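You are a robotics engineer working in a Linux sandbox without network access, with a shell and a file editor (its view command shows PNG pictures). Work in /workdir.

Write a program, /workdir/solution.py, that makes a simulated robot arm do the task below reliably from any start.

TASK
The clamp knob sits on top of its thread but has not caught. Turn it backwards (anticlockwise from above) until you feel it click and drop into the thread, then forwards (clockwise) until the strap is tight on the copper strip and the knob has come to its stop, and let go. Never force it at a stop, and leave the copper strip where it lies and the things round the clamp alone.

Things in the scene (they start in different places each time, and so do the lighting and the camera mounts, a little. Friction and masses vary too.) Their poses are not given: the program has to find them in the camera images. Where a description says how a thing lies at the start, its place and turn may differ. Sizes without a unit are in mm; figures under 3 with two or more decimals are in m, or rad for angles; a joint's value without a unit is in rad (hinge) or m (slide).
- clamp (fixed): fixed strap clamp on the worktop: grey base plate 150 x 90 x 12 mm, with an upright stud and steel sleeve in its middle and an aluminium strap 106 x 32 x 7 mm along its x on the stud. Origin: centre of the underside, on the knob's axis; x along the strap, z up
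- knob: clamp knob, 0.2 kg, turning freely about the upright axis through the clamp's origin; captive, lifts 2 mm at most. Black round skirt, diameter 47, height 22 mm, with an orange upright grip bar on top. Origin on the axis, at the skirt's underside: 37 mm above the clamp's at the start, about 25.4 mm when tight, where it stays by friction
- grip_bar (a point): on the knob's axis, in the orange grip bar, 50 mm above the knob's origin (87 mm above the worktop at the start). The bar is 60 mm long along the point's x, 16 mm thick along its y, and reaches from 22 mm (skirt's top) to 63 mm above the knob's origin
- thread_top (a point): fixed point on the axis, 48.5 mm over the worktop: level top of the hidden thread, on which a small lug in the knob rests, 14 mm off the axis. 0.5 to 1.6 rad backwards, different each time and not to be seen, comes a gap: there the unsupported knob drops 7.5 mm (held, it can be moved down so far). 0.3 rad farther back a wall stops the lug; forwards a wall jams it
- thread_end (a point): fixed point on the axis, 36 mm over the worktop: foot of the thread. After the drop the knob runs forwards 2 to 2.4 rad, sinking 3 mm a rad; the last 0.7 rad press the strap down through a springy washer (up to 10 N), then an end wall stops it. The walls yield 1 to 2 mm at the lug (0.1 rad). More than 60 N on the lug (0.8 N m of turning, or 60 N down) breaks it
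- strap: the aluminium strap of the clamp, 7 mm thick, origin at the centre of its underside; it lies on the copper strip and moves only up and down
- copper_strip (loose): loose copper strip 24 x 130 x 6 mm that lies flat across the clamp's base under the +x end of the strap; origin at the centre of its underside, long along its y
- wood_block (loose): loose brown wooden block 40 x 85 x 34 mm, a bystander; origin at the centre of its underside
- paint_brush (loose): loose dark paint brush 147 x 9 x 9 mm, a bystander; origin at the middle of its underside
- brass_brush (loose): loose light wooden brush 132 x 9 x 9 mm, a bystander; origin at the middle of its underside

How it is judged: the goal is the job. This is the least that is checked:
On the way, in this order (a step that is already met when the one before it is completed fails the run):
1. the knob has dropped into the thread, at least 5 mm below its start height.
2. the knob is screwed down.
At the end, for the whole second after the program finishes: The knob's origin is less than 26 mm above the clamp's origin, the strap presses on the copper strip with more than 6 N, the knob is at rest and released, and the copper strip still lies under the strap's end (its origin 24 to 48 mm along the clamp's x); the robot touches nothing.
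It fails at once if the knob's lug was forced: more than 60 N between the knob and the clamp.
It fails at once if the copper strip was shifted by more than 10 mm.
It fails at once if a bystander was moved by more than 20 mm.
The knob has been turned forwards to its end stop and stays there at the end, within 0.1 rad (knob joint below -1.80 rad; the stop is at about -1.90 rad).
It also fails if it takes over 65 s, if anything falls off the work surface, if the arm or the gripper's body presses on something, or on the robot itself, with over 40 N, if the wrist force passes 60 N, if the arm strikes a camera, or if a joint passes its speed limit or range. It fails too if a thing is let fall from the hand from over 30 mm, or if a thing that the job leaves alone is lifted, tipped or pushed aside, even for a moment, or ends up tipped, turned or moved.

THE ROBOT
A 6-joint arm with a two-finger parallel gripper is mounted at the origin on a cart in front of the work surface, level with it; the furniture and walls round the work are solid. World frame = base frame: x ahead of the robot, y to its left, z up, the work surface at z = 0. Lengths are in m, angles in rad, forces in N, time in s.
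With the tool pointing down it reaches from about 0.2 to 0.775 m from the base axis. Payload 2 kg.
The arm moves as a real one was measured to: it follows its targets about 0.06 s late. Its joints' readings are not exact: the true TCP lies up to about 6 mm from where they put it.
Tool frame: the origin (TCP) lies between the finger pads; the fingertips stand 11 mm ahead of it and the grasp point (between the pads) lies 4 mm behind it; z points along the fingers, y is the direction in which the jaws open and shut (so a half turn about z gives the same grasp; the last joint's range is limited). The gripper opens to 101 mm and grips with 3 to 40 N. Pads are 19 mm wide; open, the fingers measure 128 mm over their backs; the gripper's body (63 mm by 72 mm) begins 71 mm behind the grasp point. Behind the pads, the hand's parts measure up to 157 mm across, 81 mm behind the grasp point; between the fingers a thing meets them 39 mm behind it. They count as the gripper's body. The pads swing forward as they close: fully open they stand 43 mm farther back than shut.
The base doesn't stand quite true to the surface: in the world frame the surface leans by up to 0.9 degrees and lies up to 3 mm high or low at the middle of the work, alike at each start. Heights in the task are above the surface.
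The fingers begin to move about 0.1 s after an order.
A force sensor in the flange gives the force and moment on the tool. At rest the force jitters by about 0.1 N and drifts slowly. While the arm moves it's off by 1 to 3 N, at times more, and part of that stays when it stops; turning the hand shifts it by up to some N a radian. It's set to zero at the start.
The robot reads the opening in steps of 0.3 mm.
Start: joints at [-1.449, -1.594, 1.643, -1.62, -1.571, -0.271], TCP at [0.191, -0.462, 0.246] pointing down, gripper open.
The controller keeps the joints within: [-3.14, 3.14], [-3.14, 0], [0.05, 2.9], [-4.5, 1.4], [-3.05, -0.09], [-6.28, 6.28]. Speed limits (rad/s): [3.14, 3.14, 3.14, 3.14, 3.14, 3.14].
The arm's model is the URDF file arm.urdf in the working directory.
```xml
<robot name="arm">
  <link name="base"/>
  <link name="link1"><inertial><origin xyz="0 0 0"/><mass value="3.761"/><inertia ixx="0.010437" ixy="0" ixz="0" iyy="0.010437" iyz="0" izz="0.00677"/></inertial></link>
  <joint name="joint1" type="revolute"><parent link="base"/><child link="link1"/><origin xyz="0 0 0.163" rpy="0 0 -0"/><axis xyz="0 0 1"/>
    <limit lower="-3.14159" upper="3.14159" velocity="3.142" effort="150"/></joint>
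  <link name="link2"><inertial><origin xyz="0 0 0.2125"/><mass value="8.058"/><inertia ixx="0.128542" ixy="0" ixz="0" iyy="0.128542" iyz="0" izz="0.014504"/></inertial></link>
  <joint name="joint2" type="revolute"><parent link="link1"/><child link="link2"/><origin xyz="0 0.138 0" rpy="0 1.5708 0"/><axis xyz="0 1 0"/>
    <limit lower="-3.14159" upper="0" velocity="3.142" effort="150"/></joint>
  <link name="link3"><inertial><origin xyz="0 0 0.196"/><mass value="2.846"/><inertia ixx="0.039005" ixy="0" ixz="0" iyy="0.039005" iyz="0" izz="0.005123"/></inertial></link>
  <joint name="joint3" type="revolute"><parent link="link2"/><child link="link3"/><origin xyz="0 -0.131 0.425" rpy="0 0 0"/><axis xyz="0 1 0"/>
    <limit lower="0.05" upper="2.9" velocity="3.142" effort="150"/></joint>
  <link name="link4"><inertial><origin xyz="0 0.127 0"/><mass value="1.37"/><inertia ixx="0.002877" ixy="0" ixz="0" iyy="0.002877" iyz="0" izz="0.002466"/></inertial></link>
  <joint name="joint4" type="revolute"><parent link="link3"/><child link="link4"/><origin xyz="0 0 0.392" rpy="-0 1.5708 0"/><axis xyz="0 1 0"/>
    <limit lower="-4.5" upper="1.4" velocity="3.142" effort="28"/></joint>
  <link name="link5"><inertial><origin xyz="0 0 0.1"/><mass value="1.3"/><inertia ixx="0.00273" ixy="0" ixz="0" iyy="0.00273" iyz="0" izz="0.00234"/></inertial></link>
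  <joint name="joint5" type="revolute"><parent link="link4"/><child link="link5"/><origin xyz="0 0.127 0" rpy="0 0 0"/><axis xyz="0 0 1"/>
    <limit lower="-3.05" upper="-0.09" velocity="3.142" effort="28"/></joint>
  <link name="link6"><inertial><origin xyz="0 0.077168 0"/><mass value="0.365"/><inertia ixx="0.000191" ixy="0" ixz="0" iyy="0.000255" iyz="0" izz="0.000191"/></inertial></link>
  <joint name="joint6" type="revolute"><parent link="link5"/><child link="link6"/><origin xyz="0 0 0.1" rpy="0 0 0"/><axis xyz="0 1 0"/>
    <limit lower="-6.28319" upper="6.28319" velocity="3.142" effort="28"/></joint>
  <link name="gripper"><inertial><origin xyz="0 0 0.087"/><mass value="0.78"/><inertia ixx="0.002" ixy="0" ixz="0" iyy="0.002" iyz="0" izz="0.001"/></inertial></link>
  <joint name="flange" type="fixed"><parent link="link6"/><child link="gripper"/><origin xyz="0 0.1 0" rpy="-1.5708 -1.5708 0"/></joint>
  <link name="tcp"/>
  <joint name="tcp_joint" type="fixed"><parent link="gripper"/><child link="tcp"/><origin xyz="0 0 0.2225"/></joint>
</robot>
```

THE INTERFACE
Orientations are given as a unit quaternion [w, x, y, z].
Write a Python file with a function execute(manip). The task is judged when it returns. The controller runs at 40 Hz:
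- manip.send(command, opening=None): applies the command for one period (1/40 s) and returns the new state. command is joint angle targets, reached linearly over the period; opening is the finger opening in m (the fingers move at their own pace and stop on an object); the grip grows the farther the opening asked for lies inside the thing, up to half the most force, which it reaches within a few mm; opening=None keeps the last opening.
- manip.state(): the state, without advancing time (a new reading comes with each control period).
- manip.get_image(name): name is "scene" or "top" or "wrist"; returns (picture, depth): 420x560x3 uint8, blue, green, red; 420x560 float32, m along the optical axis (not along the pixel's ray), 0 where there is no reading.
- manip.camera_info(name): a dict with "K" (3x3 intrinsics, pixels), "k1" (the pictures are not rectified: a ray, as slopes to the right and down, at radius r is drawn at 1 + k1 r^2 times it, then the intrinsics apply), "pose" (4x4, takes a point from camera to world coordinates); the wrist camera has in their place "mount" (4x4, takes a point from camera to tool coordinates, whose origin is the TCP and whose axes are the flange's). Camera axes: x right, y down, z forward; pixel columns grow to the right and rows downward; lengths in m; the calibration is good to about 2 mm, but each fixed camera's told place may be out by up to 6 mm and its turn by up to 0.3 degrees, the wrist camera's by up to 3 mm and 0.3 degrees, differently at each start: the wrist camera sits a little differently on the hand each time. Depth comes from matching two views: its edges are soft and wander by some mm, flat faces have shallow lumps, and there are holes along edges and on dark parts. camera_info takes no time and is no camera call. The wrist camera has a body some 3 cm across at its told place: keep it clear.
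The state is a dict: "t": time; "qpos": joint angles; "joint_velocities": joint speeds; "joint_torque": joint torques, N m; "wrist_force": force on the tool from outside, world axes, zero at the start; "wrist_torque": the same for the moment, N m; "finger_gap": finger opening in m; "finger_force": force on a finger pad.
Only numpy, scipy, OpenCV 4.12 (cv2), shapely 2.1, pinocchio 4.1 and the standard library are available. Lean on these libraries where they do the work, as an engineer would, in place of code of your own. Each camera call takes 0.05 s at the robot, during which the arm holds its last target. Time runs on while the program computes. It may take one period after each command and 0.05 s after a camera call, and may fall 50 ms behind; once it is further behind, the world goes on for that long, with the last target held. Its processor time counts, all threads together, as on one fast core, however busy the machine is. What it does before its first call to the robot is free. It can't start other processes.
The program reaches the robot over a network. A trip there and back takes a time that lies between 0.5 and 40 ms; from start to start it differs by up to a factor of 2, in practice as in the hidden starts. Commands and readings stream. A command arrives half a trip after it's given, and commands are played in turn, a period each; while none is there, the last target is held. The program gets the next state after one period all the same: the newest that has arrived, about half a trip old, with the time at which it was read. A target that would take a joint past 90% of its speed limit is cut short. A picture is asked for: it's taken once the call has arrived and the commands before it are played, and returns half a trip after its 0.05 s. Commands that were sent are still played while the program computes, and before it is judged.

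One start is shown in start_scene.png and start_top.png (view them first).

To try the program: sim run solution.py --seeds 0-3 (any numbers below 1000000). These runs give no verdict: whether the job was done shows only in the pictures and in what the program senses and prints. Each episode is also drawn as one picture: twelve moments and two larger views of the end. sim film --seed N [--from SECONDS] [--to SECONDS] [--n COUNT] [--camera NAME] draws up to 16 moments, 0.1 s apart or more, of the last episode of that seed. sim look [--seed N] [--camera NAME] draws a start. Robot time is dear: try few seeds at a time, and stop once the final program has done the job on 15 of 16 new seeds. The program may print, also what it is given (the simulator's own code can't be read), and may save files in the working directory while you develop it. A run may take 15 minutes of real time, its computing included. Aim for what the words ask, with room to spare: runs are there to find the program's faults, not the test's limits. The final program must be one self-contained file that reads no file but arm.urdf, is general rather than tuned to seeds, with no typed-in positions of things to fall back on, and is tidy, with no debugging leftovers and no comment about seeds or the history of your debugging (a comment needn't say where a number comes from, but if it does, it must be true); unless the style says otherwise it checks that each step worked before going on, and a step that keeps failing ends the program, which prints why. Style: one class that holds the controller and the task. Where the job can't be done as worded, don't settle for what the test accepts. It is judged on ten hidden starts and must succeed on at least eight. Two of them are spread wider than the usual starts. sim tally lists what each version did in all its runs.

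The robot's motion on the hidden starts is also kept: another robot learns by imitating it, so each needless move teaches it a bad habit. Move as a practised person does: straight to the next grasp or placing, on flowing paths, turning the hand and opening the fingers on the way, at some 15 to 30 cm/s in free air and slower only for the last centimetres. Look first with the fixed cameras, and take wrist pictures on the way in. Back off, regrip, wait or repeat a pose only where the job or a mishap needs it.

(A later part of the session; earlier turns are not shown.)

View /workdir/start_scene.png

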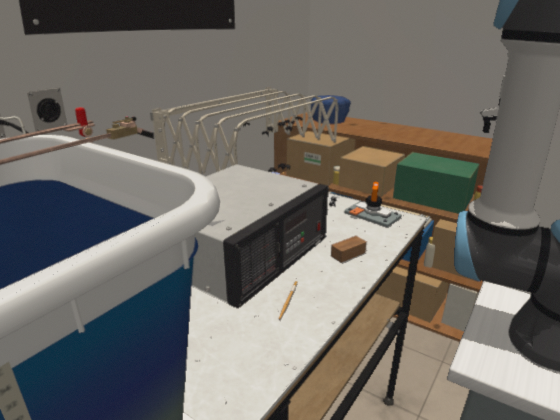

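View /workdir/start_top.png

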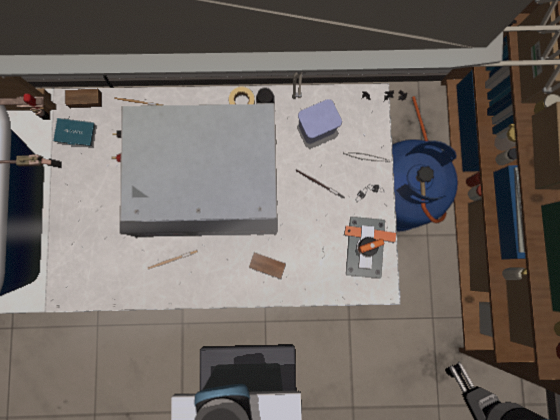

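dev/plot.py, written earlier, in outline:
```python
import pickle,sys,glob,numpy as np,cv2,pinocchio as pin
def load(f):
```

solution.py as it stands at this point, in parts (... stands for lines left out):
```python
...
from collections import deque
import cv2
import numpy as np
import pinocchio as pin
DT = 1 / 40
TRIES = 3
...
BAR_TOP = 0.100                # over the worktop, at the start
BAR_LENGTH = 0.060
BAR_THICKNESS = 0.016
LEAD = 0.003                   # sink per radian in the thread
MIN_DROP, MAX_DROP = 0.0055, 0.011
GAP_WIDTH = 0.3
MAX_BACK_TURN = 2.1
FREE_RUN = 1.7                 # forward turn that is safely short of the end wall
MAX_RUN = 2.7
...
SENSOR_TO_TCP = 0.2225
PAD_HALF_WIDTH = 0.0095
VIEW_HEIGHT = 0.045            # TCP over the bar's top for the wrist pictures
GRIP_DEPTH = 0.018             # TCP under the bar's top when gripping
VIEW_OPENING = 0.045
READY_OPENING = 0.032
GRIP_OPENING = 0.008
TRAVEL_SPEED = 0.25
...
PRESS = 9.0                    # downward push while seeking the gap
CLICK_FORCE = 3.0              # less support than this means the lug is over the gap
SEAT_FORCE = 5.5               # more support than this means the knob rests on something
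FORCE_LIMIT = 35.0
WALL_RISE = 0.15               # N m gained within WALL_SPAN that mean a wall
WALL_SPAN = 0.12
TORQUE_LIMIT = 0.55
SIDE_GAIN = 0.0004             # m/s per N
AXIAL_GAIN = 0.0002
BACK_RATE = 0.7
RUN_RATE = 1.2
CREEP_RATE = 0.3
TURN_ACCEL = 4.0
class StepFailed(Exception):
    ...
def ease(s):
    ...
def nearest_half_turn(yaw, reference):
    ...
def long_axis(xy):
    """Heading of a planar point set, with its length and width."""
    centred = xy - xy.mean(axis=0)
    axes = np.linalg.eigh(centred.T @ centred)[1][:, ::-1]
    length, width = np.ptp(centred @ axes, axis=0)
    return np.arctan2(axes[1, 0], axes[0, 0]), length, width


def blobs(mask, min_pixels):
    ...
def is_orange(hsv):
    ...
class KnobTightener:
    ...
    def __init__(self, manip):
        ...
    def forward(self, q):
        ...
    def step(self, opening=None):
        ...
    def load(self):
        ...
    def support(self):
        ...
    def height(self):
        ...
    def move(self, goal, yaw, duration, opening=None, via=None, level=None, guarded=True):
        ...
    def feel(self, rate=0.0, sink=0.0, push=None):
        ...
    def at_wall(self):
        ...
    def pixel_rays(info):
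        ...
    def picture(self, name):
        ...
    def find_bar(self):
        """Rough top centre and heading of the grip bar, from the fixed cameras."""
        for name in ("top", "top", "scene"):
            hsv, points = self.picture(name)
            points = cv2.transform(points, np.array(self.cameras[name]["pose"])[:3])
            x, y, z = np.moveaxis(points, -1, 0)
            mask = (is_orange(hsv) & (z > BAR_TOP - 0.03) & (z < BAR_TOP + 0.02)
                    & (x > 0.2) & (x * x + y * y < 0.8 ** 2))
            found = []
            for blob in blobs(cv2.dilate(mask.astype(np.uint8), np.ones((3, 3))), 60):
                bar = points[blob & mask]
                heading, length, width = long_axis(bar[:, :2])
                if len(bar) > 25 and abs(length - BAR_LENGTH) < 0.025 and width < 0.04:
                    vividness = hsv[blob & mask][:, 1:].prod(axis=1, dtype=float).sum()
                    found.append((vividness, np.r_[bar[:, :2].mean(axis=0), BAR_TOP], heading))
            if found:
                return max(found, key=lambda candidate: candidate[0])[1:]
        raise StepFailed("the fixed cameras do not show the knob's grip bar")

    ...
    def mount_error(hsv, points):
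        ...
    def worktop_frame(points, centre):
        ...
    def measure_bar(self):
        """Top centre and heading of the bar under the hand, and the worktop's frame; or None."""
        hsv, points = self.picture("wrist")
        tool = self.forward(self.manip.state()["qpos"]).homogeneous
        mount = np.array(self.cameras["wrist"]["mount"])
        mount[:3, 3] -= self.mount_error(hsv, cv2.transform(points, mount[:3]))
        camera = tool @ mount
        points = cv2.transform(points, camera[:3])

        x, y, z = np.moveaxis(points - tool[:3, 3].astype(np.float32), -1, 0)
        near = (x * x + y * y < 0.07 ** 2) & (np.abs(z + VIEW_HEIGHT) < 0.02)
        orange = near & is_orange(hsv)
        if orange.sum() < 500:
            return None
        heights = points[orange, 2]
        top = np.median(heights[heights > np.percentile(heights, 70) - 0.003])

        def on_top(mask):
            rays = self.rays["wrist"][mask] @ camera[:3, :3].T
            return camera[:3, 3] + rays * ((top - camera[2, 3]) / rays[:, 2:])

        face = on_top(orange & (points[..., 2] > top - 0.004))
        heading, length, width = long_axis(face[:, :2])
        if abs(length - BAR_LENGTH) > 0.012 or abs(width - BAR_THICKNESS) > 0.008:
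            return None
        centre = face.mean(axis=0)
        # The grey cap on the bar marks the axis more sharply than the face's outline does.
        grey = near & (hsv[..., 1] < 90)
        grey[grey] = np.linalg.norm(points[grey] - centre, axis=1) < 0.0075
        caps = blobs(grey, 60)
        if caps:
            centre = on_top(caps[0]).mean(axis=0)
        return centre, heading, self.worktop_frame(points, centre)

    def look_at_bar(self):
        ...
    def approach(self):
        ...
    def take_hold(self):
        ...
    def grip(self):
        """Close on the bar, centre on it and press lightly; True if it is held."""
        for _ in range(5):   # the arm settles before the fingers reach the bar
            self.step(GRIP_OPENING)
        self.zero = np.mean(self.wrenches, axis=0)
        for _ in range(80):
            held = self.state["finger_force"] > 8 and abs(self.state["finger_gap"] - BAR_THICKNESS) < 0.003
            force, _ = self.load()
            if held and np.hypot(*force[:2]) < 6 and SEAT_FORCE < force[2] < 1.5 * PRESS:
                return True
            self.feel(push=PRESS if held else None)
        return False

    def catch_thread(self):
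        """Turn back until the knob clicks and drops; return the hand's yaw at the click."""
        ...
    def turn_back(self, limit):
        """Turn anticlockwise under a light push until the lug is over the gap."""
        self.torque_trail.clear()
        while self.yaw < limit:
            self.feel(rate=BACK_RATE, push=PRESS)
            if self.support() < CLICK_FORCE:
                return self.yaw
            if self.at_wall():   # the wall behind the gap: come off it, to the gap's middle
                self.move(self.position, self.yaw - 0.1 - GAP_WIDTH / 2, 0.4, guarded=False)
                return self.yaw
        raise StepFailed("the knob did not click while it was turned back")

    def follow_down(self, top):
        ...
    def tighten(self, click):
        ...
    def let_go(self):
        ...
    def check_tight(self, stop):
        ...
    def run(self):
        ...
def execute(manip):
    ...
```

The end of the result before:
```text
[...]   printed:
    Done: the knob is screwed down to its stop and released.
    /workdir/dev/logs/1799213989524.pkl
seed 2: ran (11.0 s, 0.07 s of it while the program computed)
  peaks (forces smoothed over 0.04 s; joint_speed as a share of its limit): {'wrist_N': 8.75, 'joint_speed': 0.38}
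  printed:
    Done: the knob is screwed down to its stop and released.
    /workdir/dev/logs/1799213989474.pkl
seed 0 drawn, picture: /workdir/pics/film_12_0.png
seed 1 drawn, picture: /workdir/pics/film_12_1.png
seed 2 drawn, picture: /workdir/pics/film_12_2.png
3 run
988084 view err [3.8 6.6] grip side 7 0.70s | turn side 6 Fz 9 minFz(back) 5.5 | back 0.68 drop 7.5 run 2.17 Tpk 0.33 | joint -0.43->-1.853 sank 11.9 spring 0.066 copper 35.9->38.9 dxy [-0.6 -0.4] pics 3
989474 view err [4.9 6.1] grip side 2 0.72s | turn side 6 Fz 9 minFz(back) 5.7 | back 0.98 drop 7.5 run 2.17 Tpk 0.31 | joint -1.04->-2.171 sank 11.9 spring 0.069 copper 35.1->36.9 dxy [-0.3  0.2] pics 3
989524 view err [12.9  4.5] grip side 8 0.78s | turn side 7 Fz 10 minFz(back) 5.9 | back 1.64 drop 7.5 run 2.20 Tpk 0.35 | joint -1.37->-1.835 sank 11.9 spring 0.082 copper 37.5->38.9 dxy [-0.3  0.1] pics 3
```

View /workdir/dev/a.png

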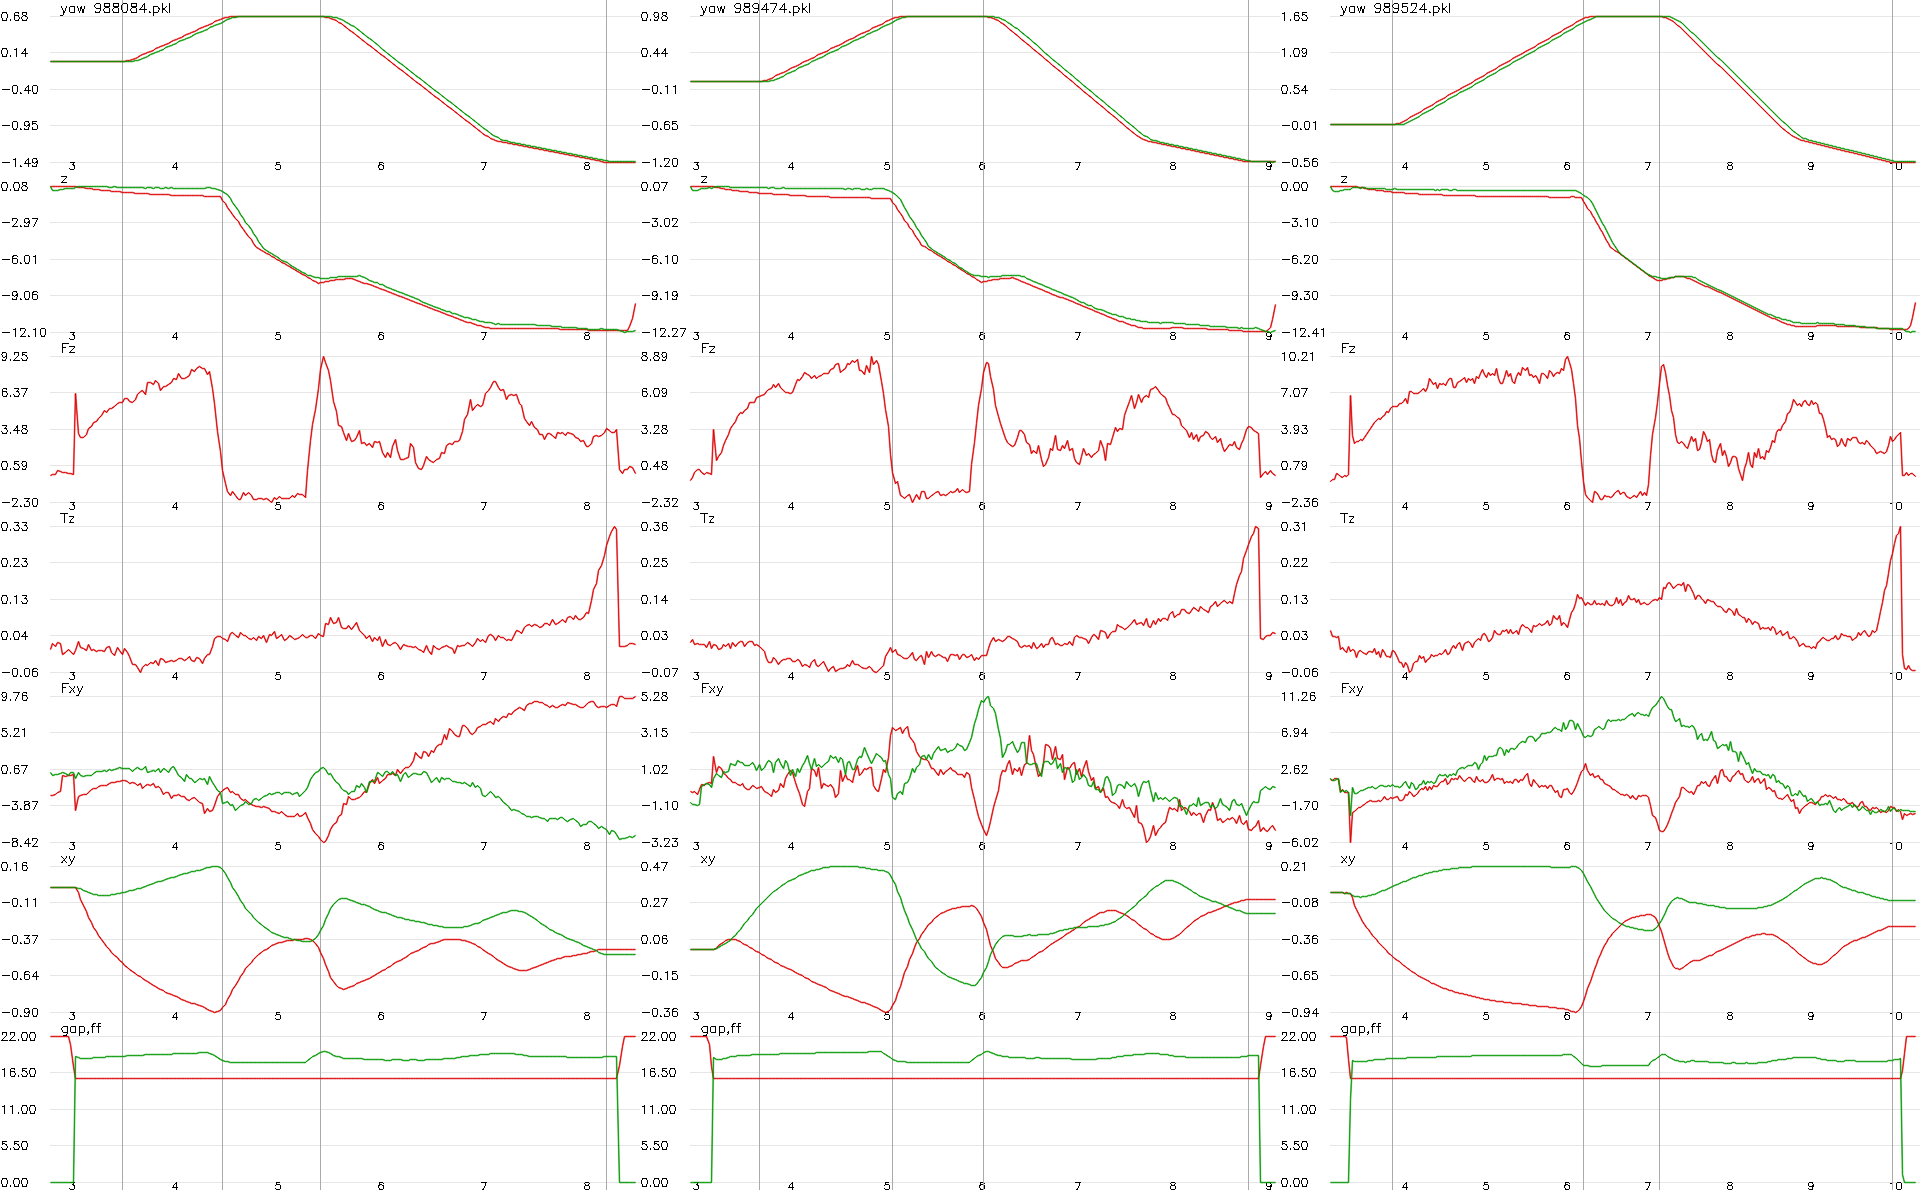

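```bash
cd /workdir; cat > dev/rect.py <<'E'
import sys;sys.path[:0]=['.','dev']
from plot import *
import solution as S
def fk(q):
    pin.framesForwardKinematics(m,D,q);return D.oMf[F].copy()
def rect(im,ci,C,c,L,ang,dz,N=400,px=.0005):
    g=(np.arange(N)-N/2)*px;X,Y=np.meshgrid(g,-g)
    P=np.dstack([X,Y,np.full_like(X,dz)])@(L@pin.rpy.rpyToMatrix(0,0,ang)).T+c
    Q=(P-C[:3,3])@C[:3,:3];s=Q[...,:2]/Q[...,2:];s=s*(1+ci['k1']*(s**2).sum(-1,keepdims=True))
    uv=(s*ci['K'][0,0]+ci['K'][:2,2]).astype('f4');return cv2.remap(im,uv,None,1)
out=[]
for f in sorted(glob.glob('dev/logs/*.pkl'))[-int(sys.argv[1]):]:
    R,ph,pics=load(f);ph=np.array(ph);W=[p for p in pics if p[0]=='wrist'];o=[];res=[]
    for i,(n,(im,dep),ci,s) in enumerate((W[0],W[-1])):
        class M:
            def camera_info(s_,n):return ci
            def state(s_):return s
            def get_image(s_,n):return im,dep
        k=S.KnobTightener(M());T=fk(s['qpos']);c,h,L=k.measure_bar()
        hsv,P=k.picture('wrist');mt=ci['mount'].copy();mt[:3,3]-=k.mount_error(hsv,cv2.transform(P,mt[:3]));C=T.homogeneous@mt
        Q=(cv2.transform(P,C[:3])-c)@L;rr=np.hypot(Q[...,0],Q[...,1])
        z0=np.nanmedian(Q[(rr<.15)&(abs(Q[...,2]+.095)<.02)&(rr>.09)][:,2])
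        g=cv2.GaussianBlur(np.log(rect(im,ci,C,c,L,0,z0+.012).mean(-1).astype('f4')+20),(0,0),1)
        gx,gy=cv2.Sobel(g,5,1,0),-cv2.Sobel(g,5,0,1)
        t=np.linspace(-1,1,120);best=[]
        A=np.arange(-1,1,.002)
        for a in A:
            u=np.array([np.cos(a),np.sin(a)]);v=np.array([-u[1],u[0]]);sc=0
            for nrm,tan,d,l in((v,u,.045,.068),(-v,u,.045,.068),(u,v,.075,.038),(-u,v,.075,.038)):
                p=((d+np.arange(-3,3.1,.5)*.001)[:,None,None]*nrm+(t*l)[None,:,None]*tan)/.0005
                uv=np.dstack([200+p[...,0],200-p[...,1]]).astype('f4')
                sc+=np.clip(cv2.remap(gx,uv,None,1)*nrm[0]+cv2.remap(gy,uv,None,1)*nrm[1],0,1.5).mean(1).max()
            best.append(sc)
        a=A[np.argmax(best)]
        r=rect(im,ci,C,c,L,a,z0+.018);cv2.rectangle(r,(200+48,0),(200+96,399),(0,255,0));o.append(r)
        res.append((a,S.nearest_half_turn(h-a,-1.9 if i else -1),-z0*1e3))
    print(f[-10:-4],'clamp yaw %.3f %.3f | knob %.3f -> %.3f | bar top %.1f -> %.1f'%(res[0][0],res[1][0],res[0][1],res[1][1],res[0][2],res[1][2]))
    out.append(np.vstack(o) if int(sys.argv[1])<7 else cv2.resize(np.vstack(o),None,fx=.6,fy=.6,interpolation=3))
n=min(8,len(out))
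while len(out)%n: out.append(out[0]*0)
cv2.imwrite('dev/b.png',np.vstack([np.hstack(out[i:i+n]) for i in range(0,len(out),n)]))
E
python3 dev/rect.py 5
```

View /workdir/dev/b.png

```text
802787 clamp yaw -0.498 -0.498 | knob -0.427 -> -1.851 | bar top 100.4 -> 88.5
804108 clamp yaw 0.436 0.436 | knob -1.365 -> -1.848 | bar top 100.0 -> 88.1
988084 clamp yaw -0.498 -0.498 | knob -0.427 -> -1.853 | bar top 100.4 -> 88.5
989474 clamp yaw -0.424 -0.426 | knob -1.044 -> -2.169 | bar top 100.4 -> 88.5
989524 clamp yaw 0.436 0.434 | knob -1.365 -> -1.841 | bar top 100.0 -> 88.2
```

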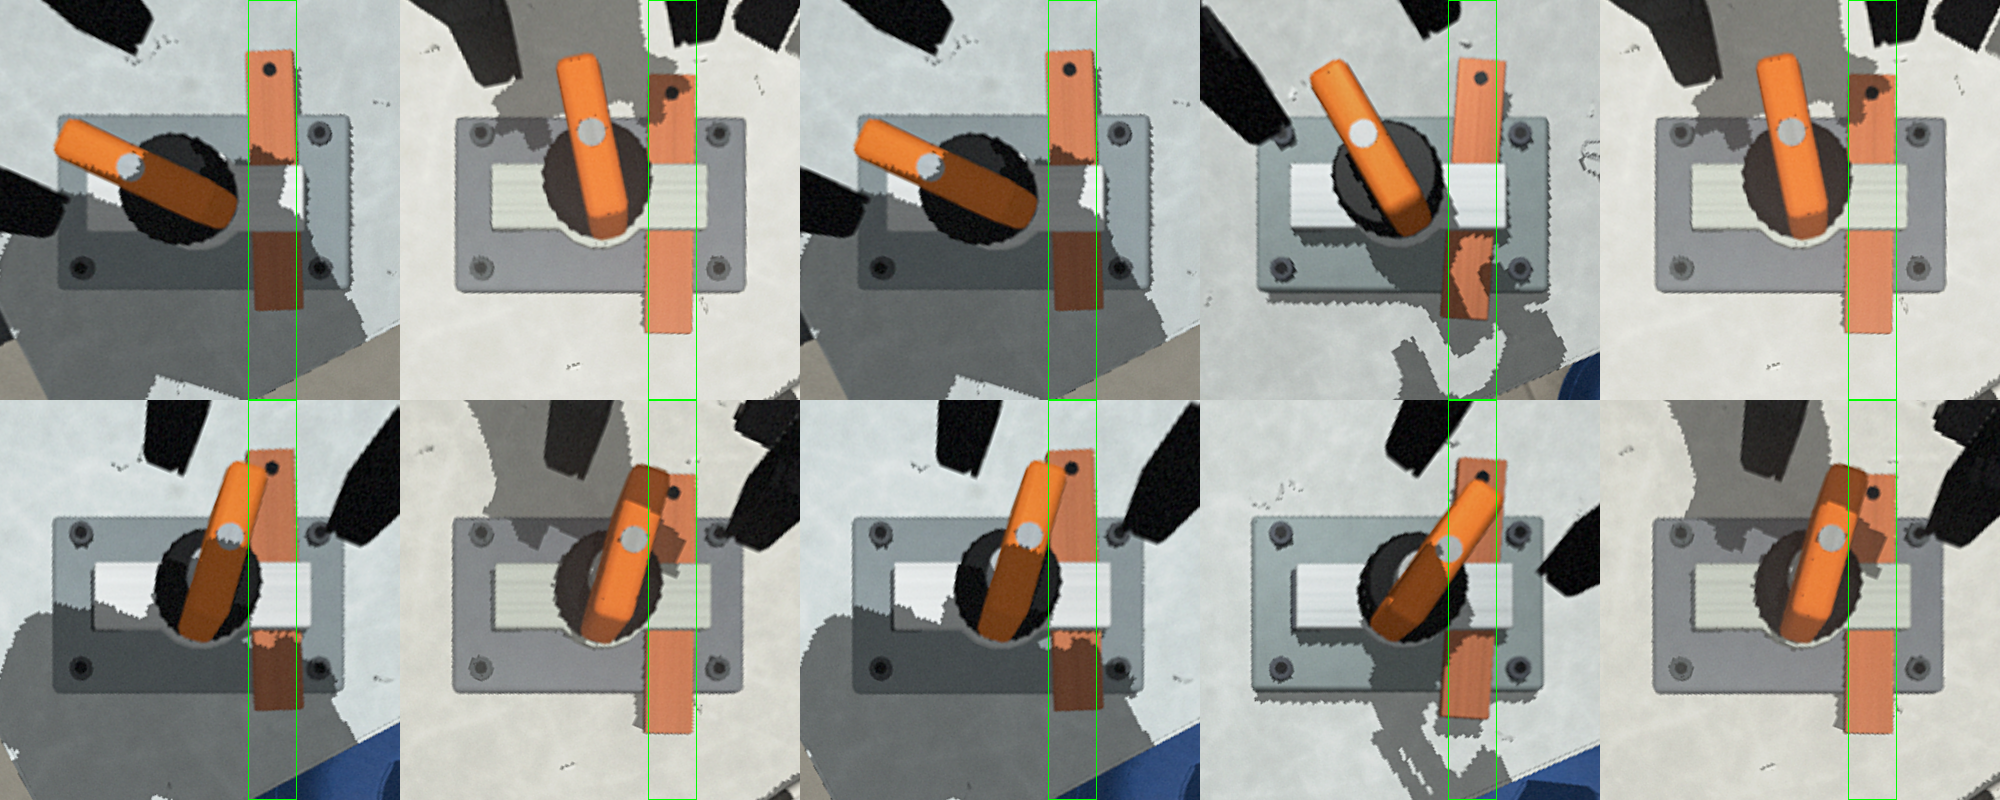

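```bash
cd /workdir; cat > dev/onset.py <<'E'
import sys;sys.path[:0]=['.','dev']
from plot import *
import solution as S
for f in sorted(glob.glob('dev/logs/*.pkl'))[-int(sys.argv[1]):]:
    R,ph,pics=load(f);ph=np.array(ph);n,(im,dep),ci,s=pics[-1]
    class M:
        def camera_info(s_,n):return ci
        def state(s_):return s
        def get_image(s_,n):return im,dep
    k=S.KnobTightener(M());c,h,L=k.measure_bar()
    b=np.where(ph=='tighten')[0];pk=b[-1]+R[b[-1]:,14].argmax()
    y=R[pk-40:pk,8];T=R[pk-40:pk,14];base=np.median(T[(y>y[-1]+.1)&(y<y[-1]+.16)]);u=T>base+.05
    p=np.polyfit(y[u],T[u],1);on=(base-p[1])/p[0];fin=S.nearest_half_turn(h,on)
    tb=np.where(ph=='turn_back')[0][-1];i=tb-15+np.argmax(R[tb-15:tb+9,11]<1)
    print(f[-10:-4],'slope %.1f running T %.3f  rest-onset %+.3f  click->onset %.3f  overshoot past click %.2f'%(p[0],base-R[-3,14],fin-on,R[i,8]-on,R[:,8][b[0]]-R[i,8]))
E
python3 dev/onset.py 5
```

```text
802787 slope -3.4 running T 0.058  rest-onset -0.001  click->onset 2.124  overshoot past click 0.00
804108 slope -3.3 running T 0.113  rest-onset +0.001  click->onset 2.129  overshoot past click -0.00
988084 slope -3.2 running T 0.074  rest-onset -0.011  click->onset 2.008  overshoot past click 0.09
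989474 slope -3.1 running T 0.069  rest-onset -0.006  click->onset 2.011  overshoot past click 0.09
989524 slope -3.2 running T 0.083  rest-onset +0.001  click->onset 2.029  overshoot past click 0.10
```

```bash
cd /workdir; python3 - <<'E'
s=open('solution.py').read()
s=s.replace("""            if held and np.hypot(*force[:2]) < 6 and SEAT_FORCE < force[2] < 1.5 * PRESS:
                return True
            self.feel(push=PRESS if held else None)
""","""            if held and np.hypot(*force[:2]) < 6 and SEAT_FORCE < force[2] < 1.5 * PRESS:
                return True
            if held:
                self.feel(sink=0.002 if force[2] < SEAT_FORCE else 0.0, push=PRESS)
            else:
                self.feel()
""")
open('solution.py','w').write(s)
t=s.replace("if self.support() < CLICK_FORCE:","if limit-self.yaw<1.9 and not hasattr(self,'fake') and not setattr(self,'fake',1):").replace('("top", "top", "scene")','("scene",)')
open('dev/fault.py','w').write(t+open('dev/wrap.txt').read())
E
sim run dev/fault.py --seeds 3-4; python3 dev/plot.py 2; python3 dev/sum.py 2
```

View /workdir/dev/a.png

```text
seed 3: ran (1.44 s, 0.07 s of it while the program computed)
  peaks (forces smoothed over 0.04 s; joint_speed as a share of its limit): {'wrist_N': 0.02, 'joint_speed': 0.0}
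  printed:
    Stopped: the fixed cameras do not show the knob's grip bar.
    /workdir/dev/logs/1799214053571.pkl
seed 4: ran (12.24 s, 0.06 s of it while the program computed)
  peaks (forces smoothed over 0.04 s; joint_speed as a share of its limit): {'wrist_N': 9.36, 'joint_speed': 0.38}
  printed:
    Stopped: the wrist camera does not show the knob's grip bar.
    /workdir/dev/logs/1799214062732.pkl
seed 4 drawn, picture: /workdir/pics/film_14_4.png
2 run
Traceback (most recent call last):
  File "/workdir/dev/plot.py", line 23, in <module>
    R,ph,_=load(f);a=ph.index('grip');b=len(ph)-20;R=R[a:b];ph=ph[a:b];t=R[:,0];c=R-R[0]
                     ~~~~~~~~^^^^^^^^
ValueError: 'grip' is not in list
Traceback (most recent call last):
  File "/workdir/dev/sum.py", line 10, in <module>
    for n,(im,dep),ci,s in (W[0],W[-1]):
                            ~^^^
IndexError: list index out of range
```

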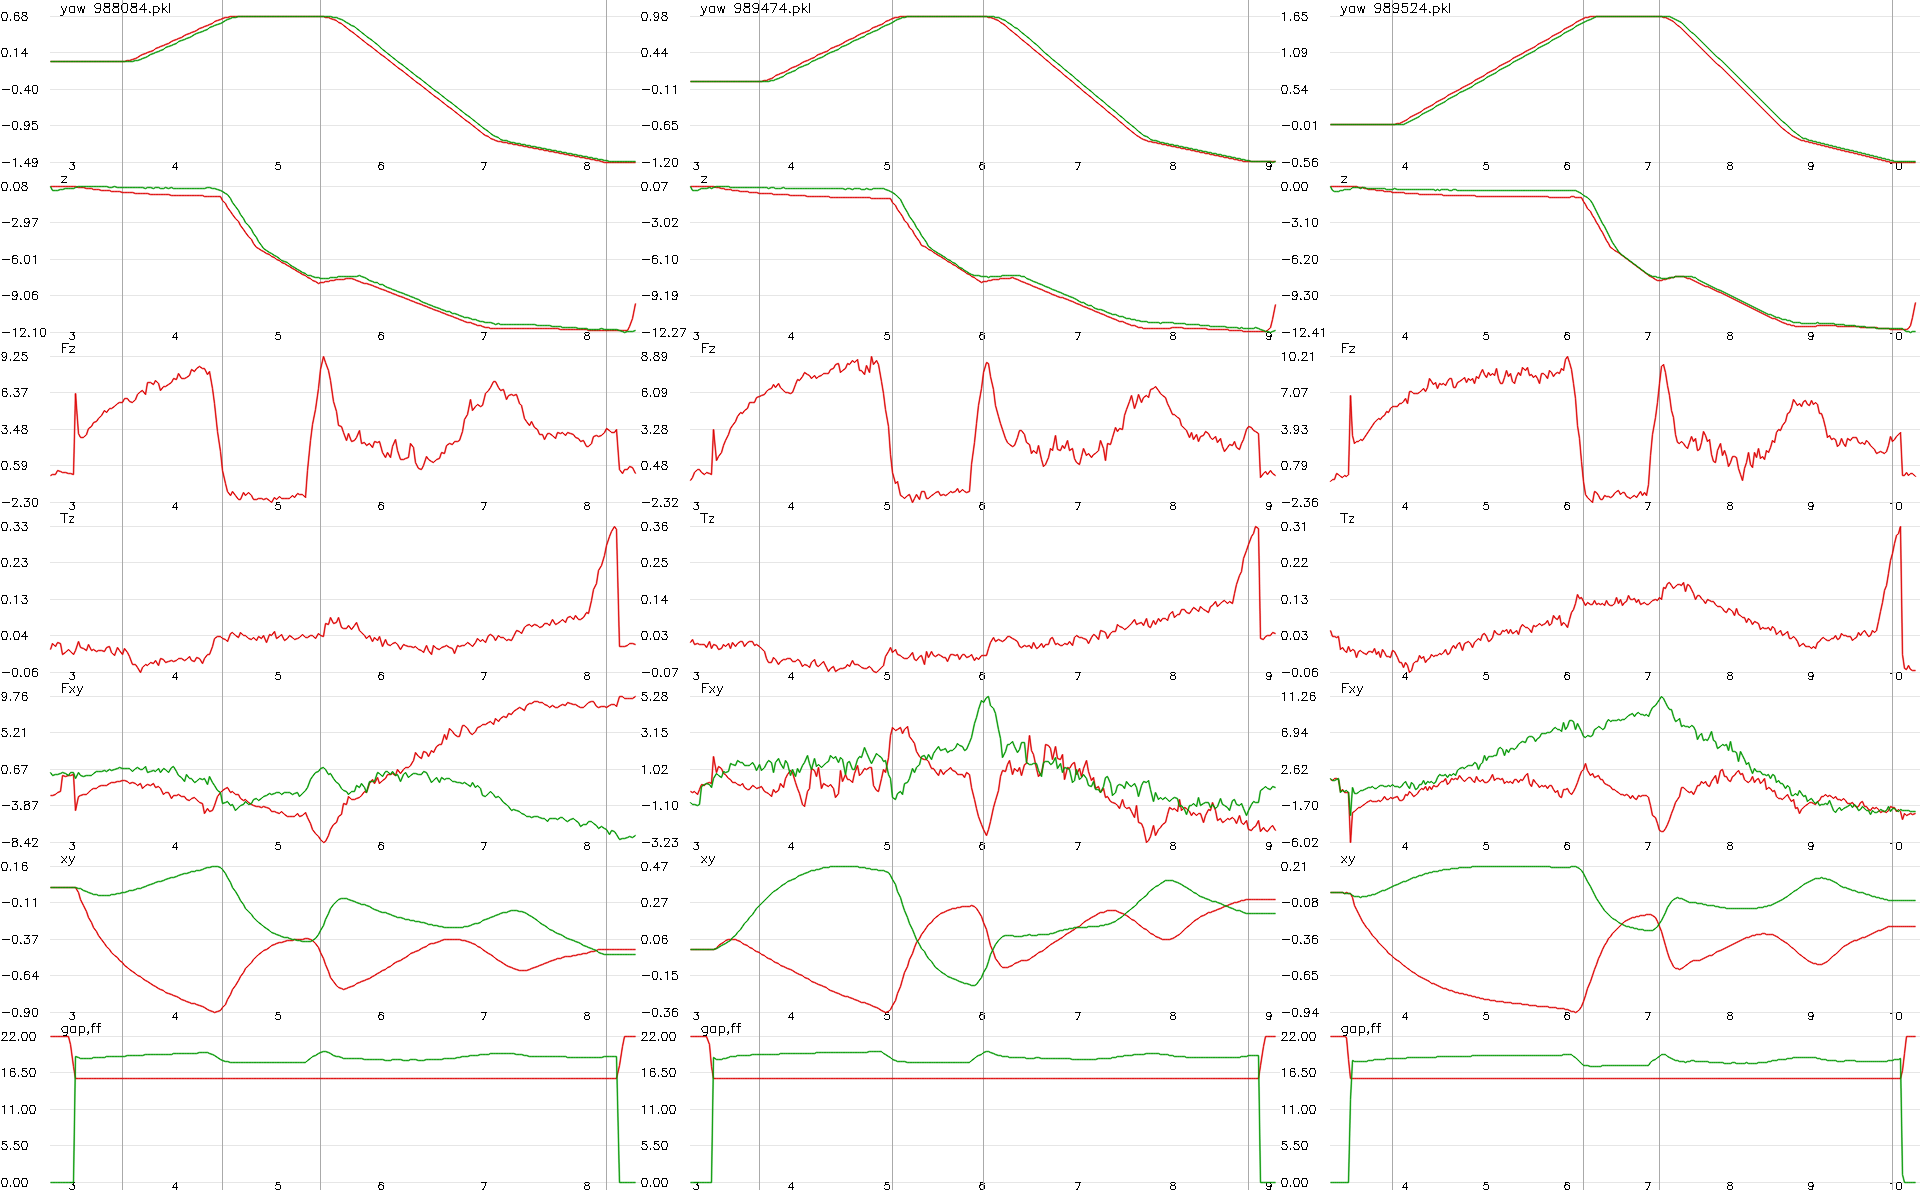

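```bash
cd /workdir; python3 dev/plot.py 1; cat > dev/d.py <<'E'
import sys;sys.path[:0]=['.','dev']
from plot import *
import solution as S
np.set_printoptions(precision=3,suppress=True,linewidth=220)
la=S.long_axis
def spy(xy): r=la(xy);print('   n',len(xy),xy.mean(0),np.array(r));return r
S.long_axis=spy
fs=sorted(glob.glob('dev/logs/*.pkl'));o=[]
for f in fs[-2:]:
    log,pics=pickle.load(open(f,'rb'))
    for n,(im,dep),ci,s in pics:
        class M:
            def camera_info(s_,n):return ci
            def state(s_):return s
            def get_image(s_,n):return im,dep
        k=S.KnobTightener(M());print(n,s['t'])
        try: k.measure_bar() if n=='wrist' else k.find_bar()
        except Exception as e: print(e)
        if n=='wrist':
            h=cv2.applyColorMap(np.clip((dep-.18)/.1*255,0,255).astype('u1'),cv2.COLORMAP_JET);h[dep==0]=0
            o.append(np.vstack([cv2.resize(a[130:300,200:350],None,fx=3,fy=3,interpolation=0) for a in (im,h)]))
cv2.imwrite('dev/b.png',np.hstack(o))
E
python3 dev/d.py
```

View /workdir/dev/b.png

View /workdir/dev/a.png

```text
scene 0.1333
   n 71 [ 0.499 -0.289] [2.061 0.086 0.015]
   n 71 [ 0.499 -0.289] [2.061 0.086 0.015]
   n 71 [ 0.499 -0.289] [2.061 0.086 0.015]
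the fixed cameras do not show the knob's grip bar
scene 0.125
   n 88 [ 0.536 -0.244] [2.249 0.053 0.022]
wrist 2.4083
   n 1553 [ 0.545 -0.266] [2.264 0.058 0.014]
wrist 10.7667
   n 1359 [ 0.541 -0.267] [1.246 0.059 0.045]
wrist 10.85
   n 1352 [ 0.542 -0.267] [1.252 0.058 0.045]
wrist 10.925
   n 1355 [ 0.542 -0.267] [1.246 0.058 0.043]
```

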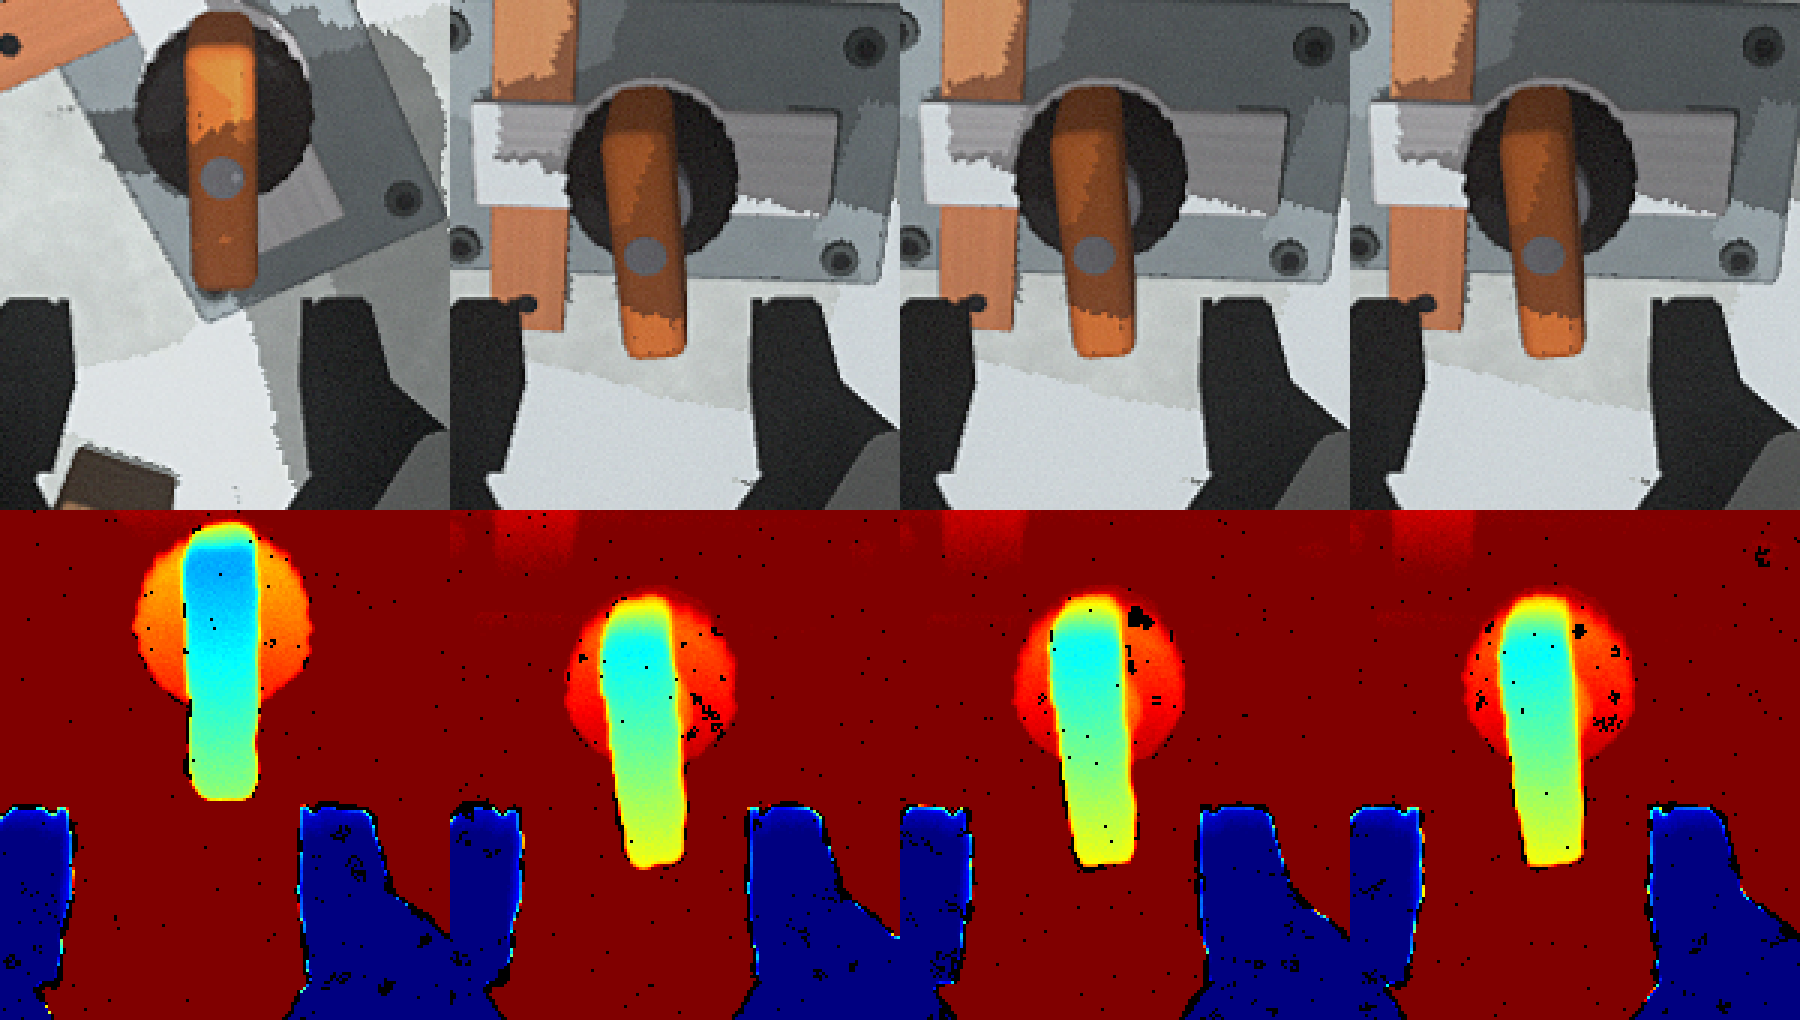

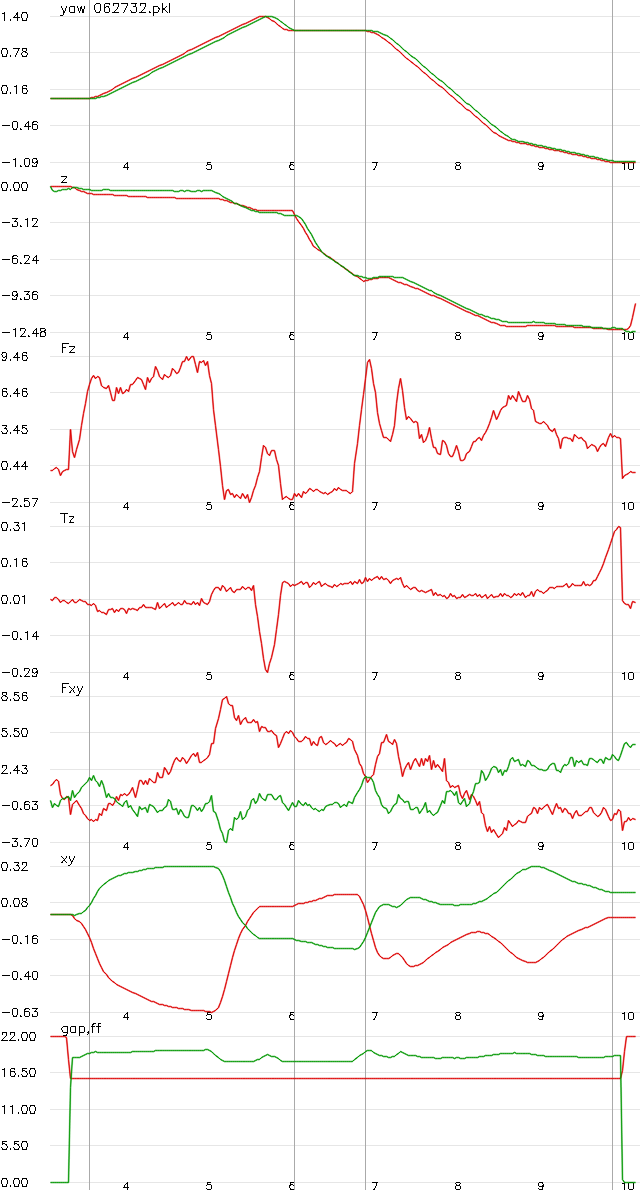

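```bash
cd /workdir; python3 - <<'E'
s=open('solution.py').read()
s=s.replace('''    """Heading of a planar point set, with its length and width."""''','''    """Heading of a planar point set, with its length and width less stray points."""''')
s=s.replace("np.ptp(centred @ axes, axis=0)","np.ptp(np.percentile(centred @ axes, [2, 98], axis=0), axis=0)")
s=s.replace("abs(length - BAR_LENGTH) < 0.025","abs(length - BAR_LENGTH) < 0.03")
s=s.replace("""        orange = near & is_orange(hsv)
        if orange.sum() < 500:
            return None
""","""        # The bar is the largest raised patch; the fingers' blurred edges make only small ones.
        patches = blobs(near, 500)
        orange = patches[0] & is_orange(hsv) if patches else np.zeros_like(near)
        if orange.sum() < 500:
            return None
""")
s=s.replace("""        near = (x * x + y * y < 0.07 ** 2) & (np.abs(z + VIEW_HEIGHT) < 0.02)
""","""        near = (x * x + y * y < 0.07 ** 2) & (np.abs(z + VIEW_HEIGHT) < 0.02)
        near = cv2.morphologyEx(near.astype(np.uint8), cv2.MORPH_OPEN, np.ones((3, 3))) > 0
""")
s=s.replace("abs(length - BAR_LENGTH) > 0.012","abs(length - BAR_LENGTH) > 0.015")
open('solution.py','w').write(s)
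E
sed -i 's/fs\[-2:\]/fs/' dev/d.py; python3 dev/d.py
cat > dev/e.py <<'E'
import sys;sys.path[:0]=['.','dev']
from plot import *
import solution as S,time
np.set_printoptions(precision=4,suppress=True,linewidth=220)
q0=np.array([-1.449, -1.594, 1.643, -1.62, -1.571, -0.271])
def mk(im,dep,ci,s):
    class M:
        def camera_info(s_,n):return ci
        def state(s_):return s
        def get_image(s_,n):return im,dep
    return S.KnobTightener(M())
for f in sorted(glob.glob('dev/g_*')):
    d=pickle.load(open(f,'rb'))
    for n in('top','scene'):
        try: print(n,mk(*d[n][0],d[n][1],d['s']).find_bar())
        except Exception as e: print(n,e)
for f in sorted(glob.glob('dev/h_*')):
    d=pickle.load(open(f,'rb'));print('top',mk(*d['top'],{'qpos':q0}).find_bar())
    im,dep,ci,T,s=d['w'][1];k=mk(im,dep,ci,s);t=time.process_time();r=k.measure_bar();print('  wrist',r[:2],time.process_time()-t)
E
python3 dev/e.py
```

```text
top 0.125
   n 194 [ 0.484 -0.311] [2.21  0.059 0.02 ]
wrist 2.1
   n 1415 [ 0.484 -0.321] [2.217 0.056 0.014]
wrist 10.325
   n 1379 [ 0.478 -0.321] [0.792 0.056 0.013]
top 0.125
   n 150 [ 0.514 -0.207] [2.207 0.057 0.017]
wrist 2.4167
   n 1490 [ 0.52  -0.224] [2.216 0.055 0.014]
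wrist 11.975
   n 1434 [ 0.518 -0.224] [1.73  0.056 0.014]
top 0.125
   n 194 [ 0.484 -0.311] [2.21  0.059 0.02 ]
wrist 2.1
   n 1415 [ 0.484 -0.321] [2.217 0.056 0.014]
wrist 9.075
   n 1348 [ 0.478 -0.321] [0.791 0.056 0.014]
top 0.1333
   n 166 [ 0.53  -0.306] [1.706 0.059 0.018]
wrist 2.2583
   n 1402 [ 0.525 -0.315] [1.673 0.056 0.014]
wrist 9.6917
   n 1377 [ 0.521 -0.313] [-2.595  0.055  0.014]
top 0.125
   n 150 [ 0.514 -0.207] [2.207 0.057 0.017]
wrist 2.4167
   n 1490 [ 0.52  -0.224] [2.216 0.055 0.014]
wrist 10.925
   n 1386 [ 0.518 -0.224] [1.735 0.056 0.014]
scene 0.1333
   n 71 [ 0.499 -0.289] [2.061 0.078 0.014]
scene 0.125
   n 88 [ 0.536 -0.244] [2.249 0.048 0.019]
wrist 2.4083
   n 1553 [ 0.545 -0.266] [2.264 0.056 0.014]
wrist 10.7667
   n 1355 [ 0.541 -0.267] [1.251 0.055 0.014]
wrist 10.85
   n 1347 [ 0.542 -0.267] [1.257 0.056 0.014]
wrist 10.925
   n 1349 [ 0.542 -0.267] [1.254 0.055 0.014]
top (array([ 0.4967, -0.3028,  0.1   ], dtype=float32), np.float32(2.1589336))
scene (array([ 0.4974, -0.2864,  0.1   ], dtype=float32), np.float32(2.0280023))
top (array([ 0.5301, -0.3038,  0.1   ], dtype=float32), np.float32(1.737037))
scene (array([ 0.5197, -0.2942,  0.1   ], dtype=float32), np.float32(1.8364186))
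top (array([ 0.5153, -0.2067,  0.1   ], dtype=float32), np.float32(2.2192903))
scene (array([ 0.5182, -0.2117,  0.1   ], dtype=float32), np.float32(2.1602829))
top (array([ 0.4846, -0.3112,  0.1   ], dtype=float32), np.float32(2.237083))
scene (array([ 0.4708, -0.3037,  0.1   ], dtype=float32), np.float32(2.1989725))
top (array([ 0.4798, -0.3233,  0.1   ], dtype=float32), np.float32(1.8787163))
  wrist (array([ 0.4788, -0.3285,  0.1053]), np.float64(1.8992680695499164)) 0.009029457000000018
top (array([ 0.4625, -0.2652,  0.1   ], dtype=float32), np.float32(1.9487314))
  wrist (array([ 0.4627, -0.2692,  0.102 ]), np.float64(1.9495924053500073)) 0.009097093999999917
top (array([ 0.5231, -0.2106,  0.1   ], dtype=float32), np.float32(2.1924973))
  wrist (array([ 0.523 , -0.2178,  0.1043]), np.float64(2.2326110988598082)) 0.009125174000000014
```

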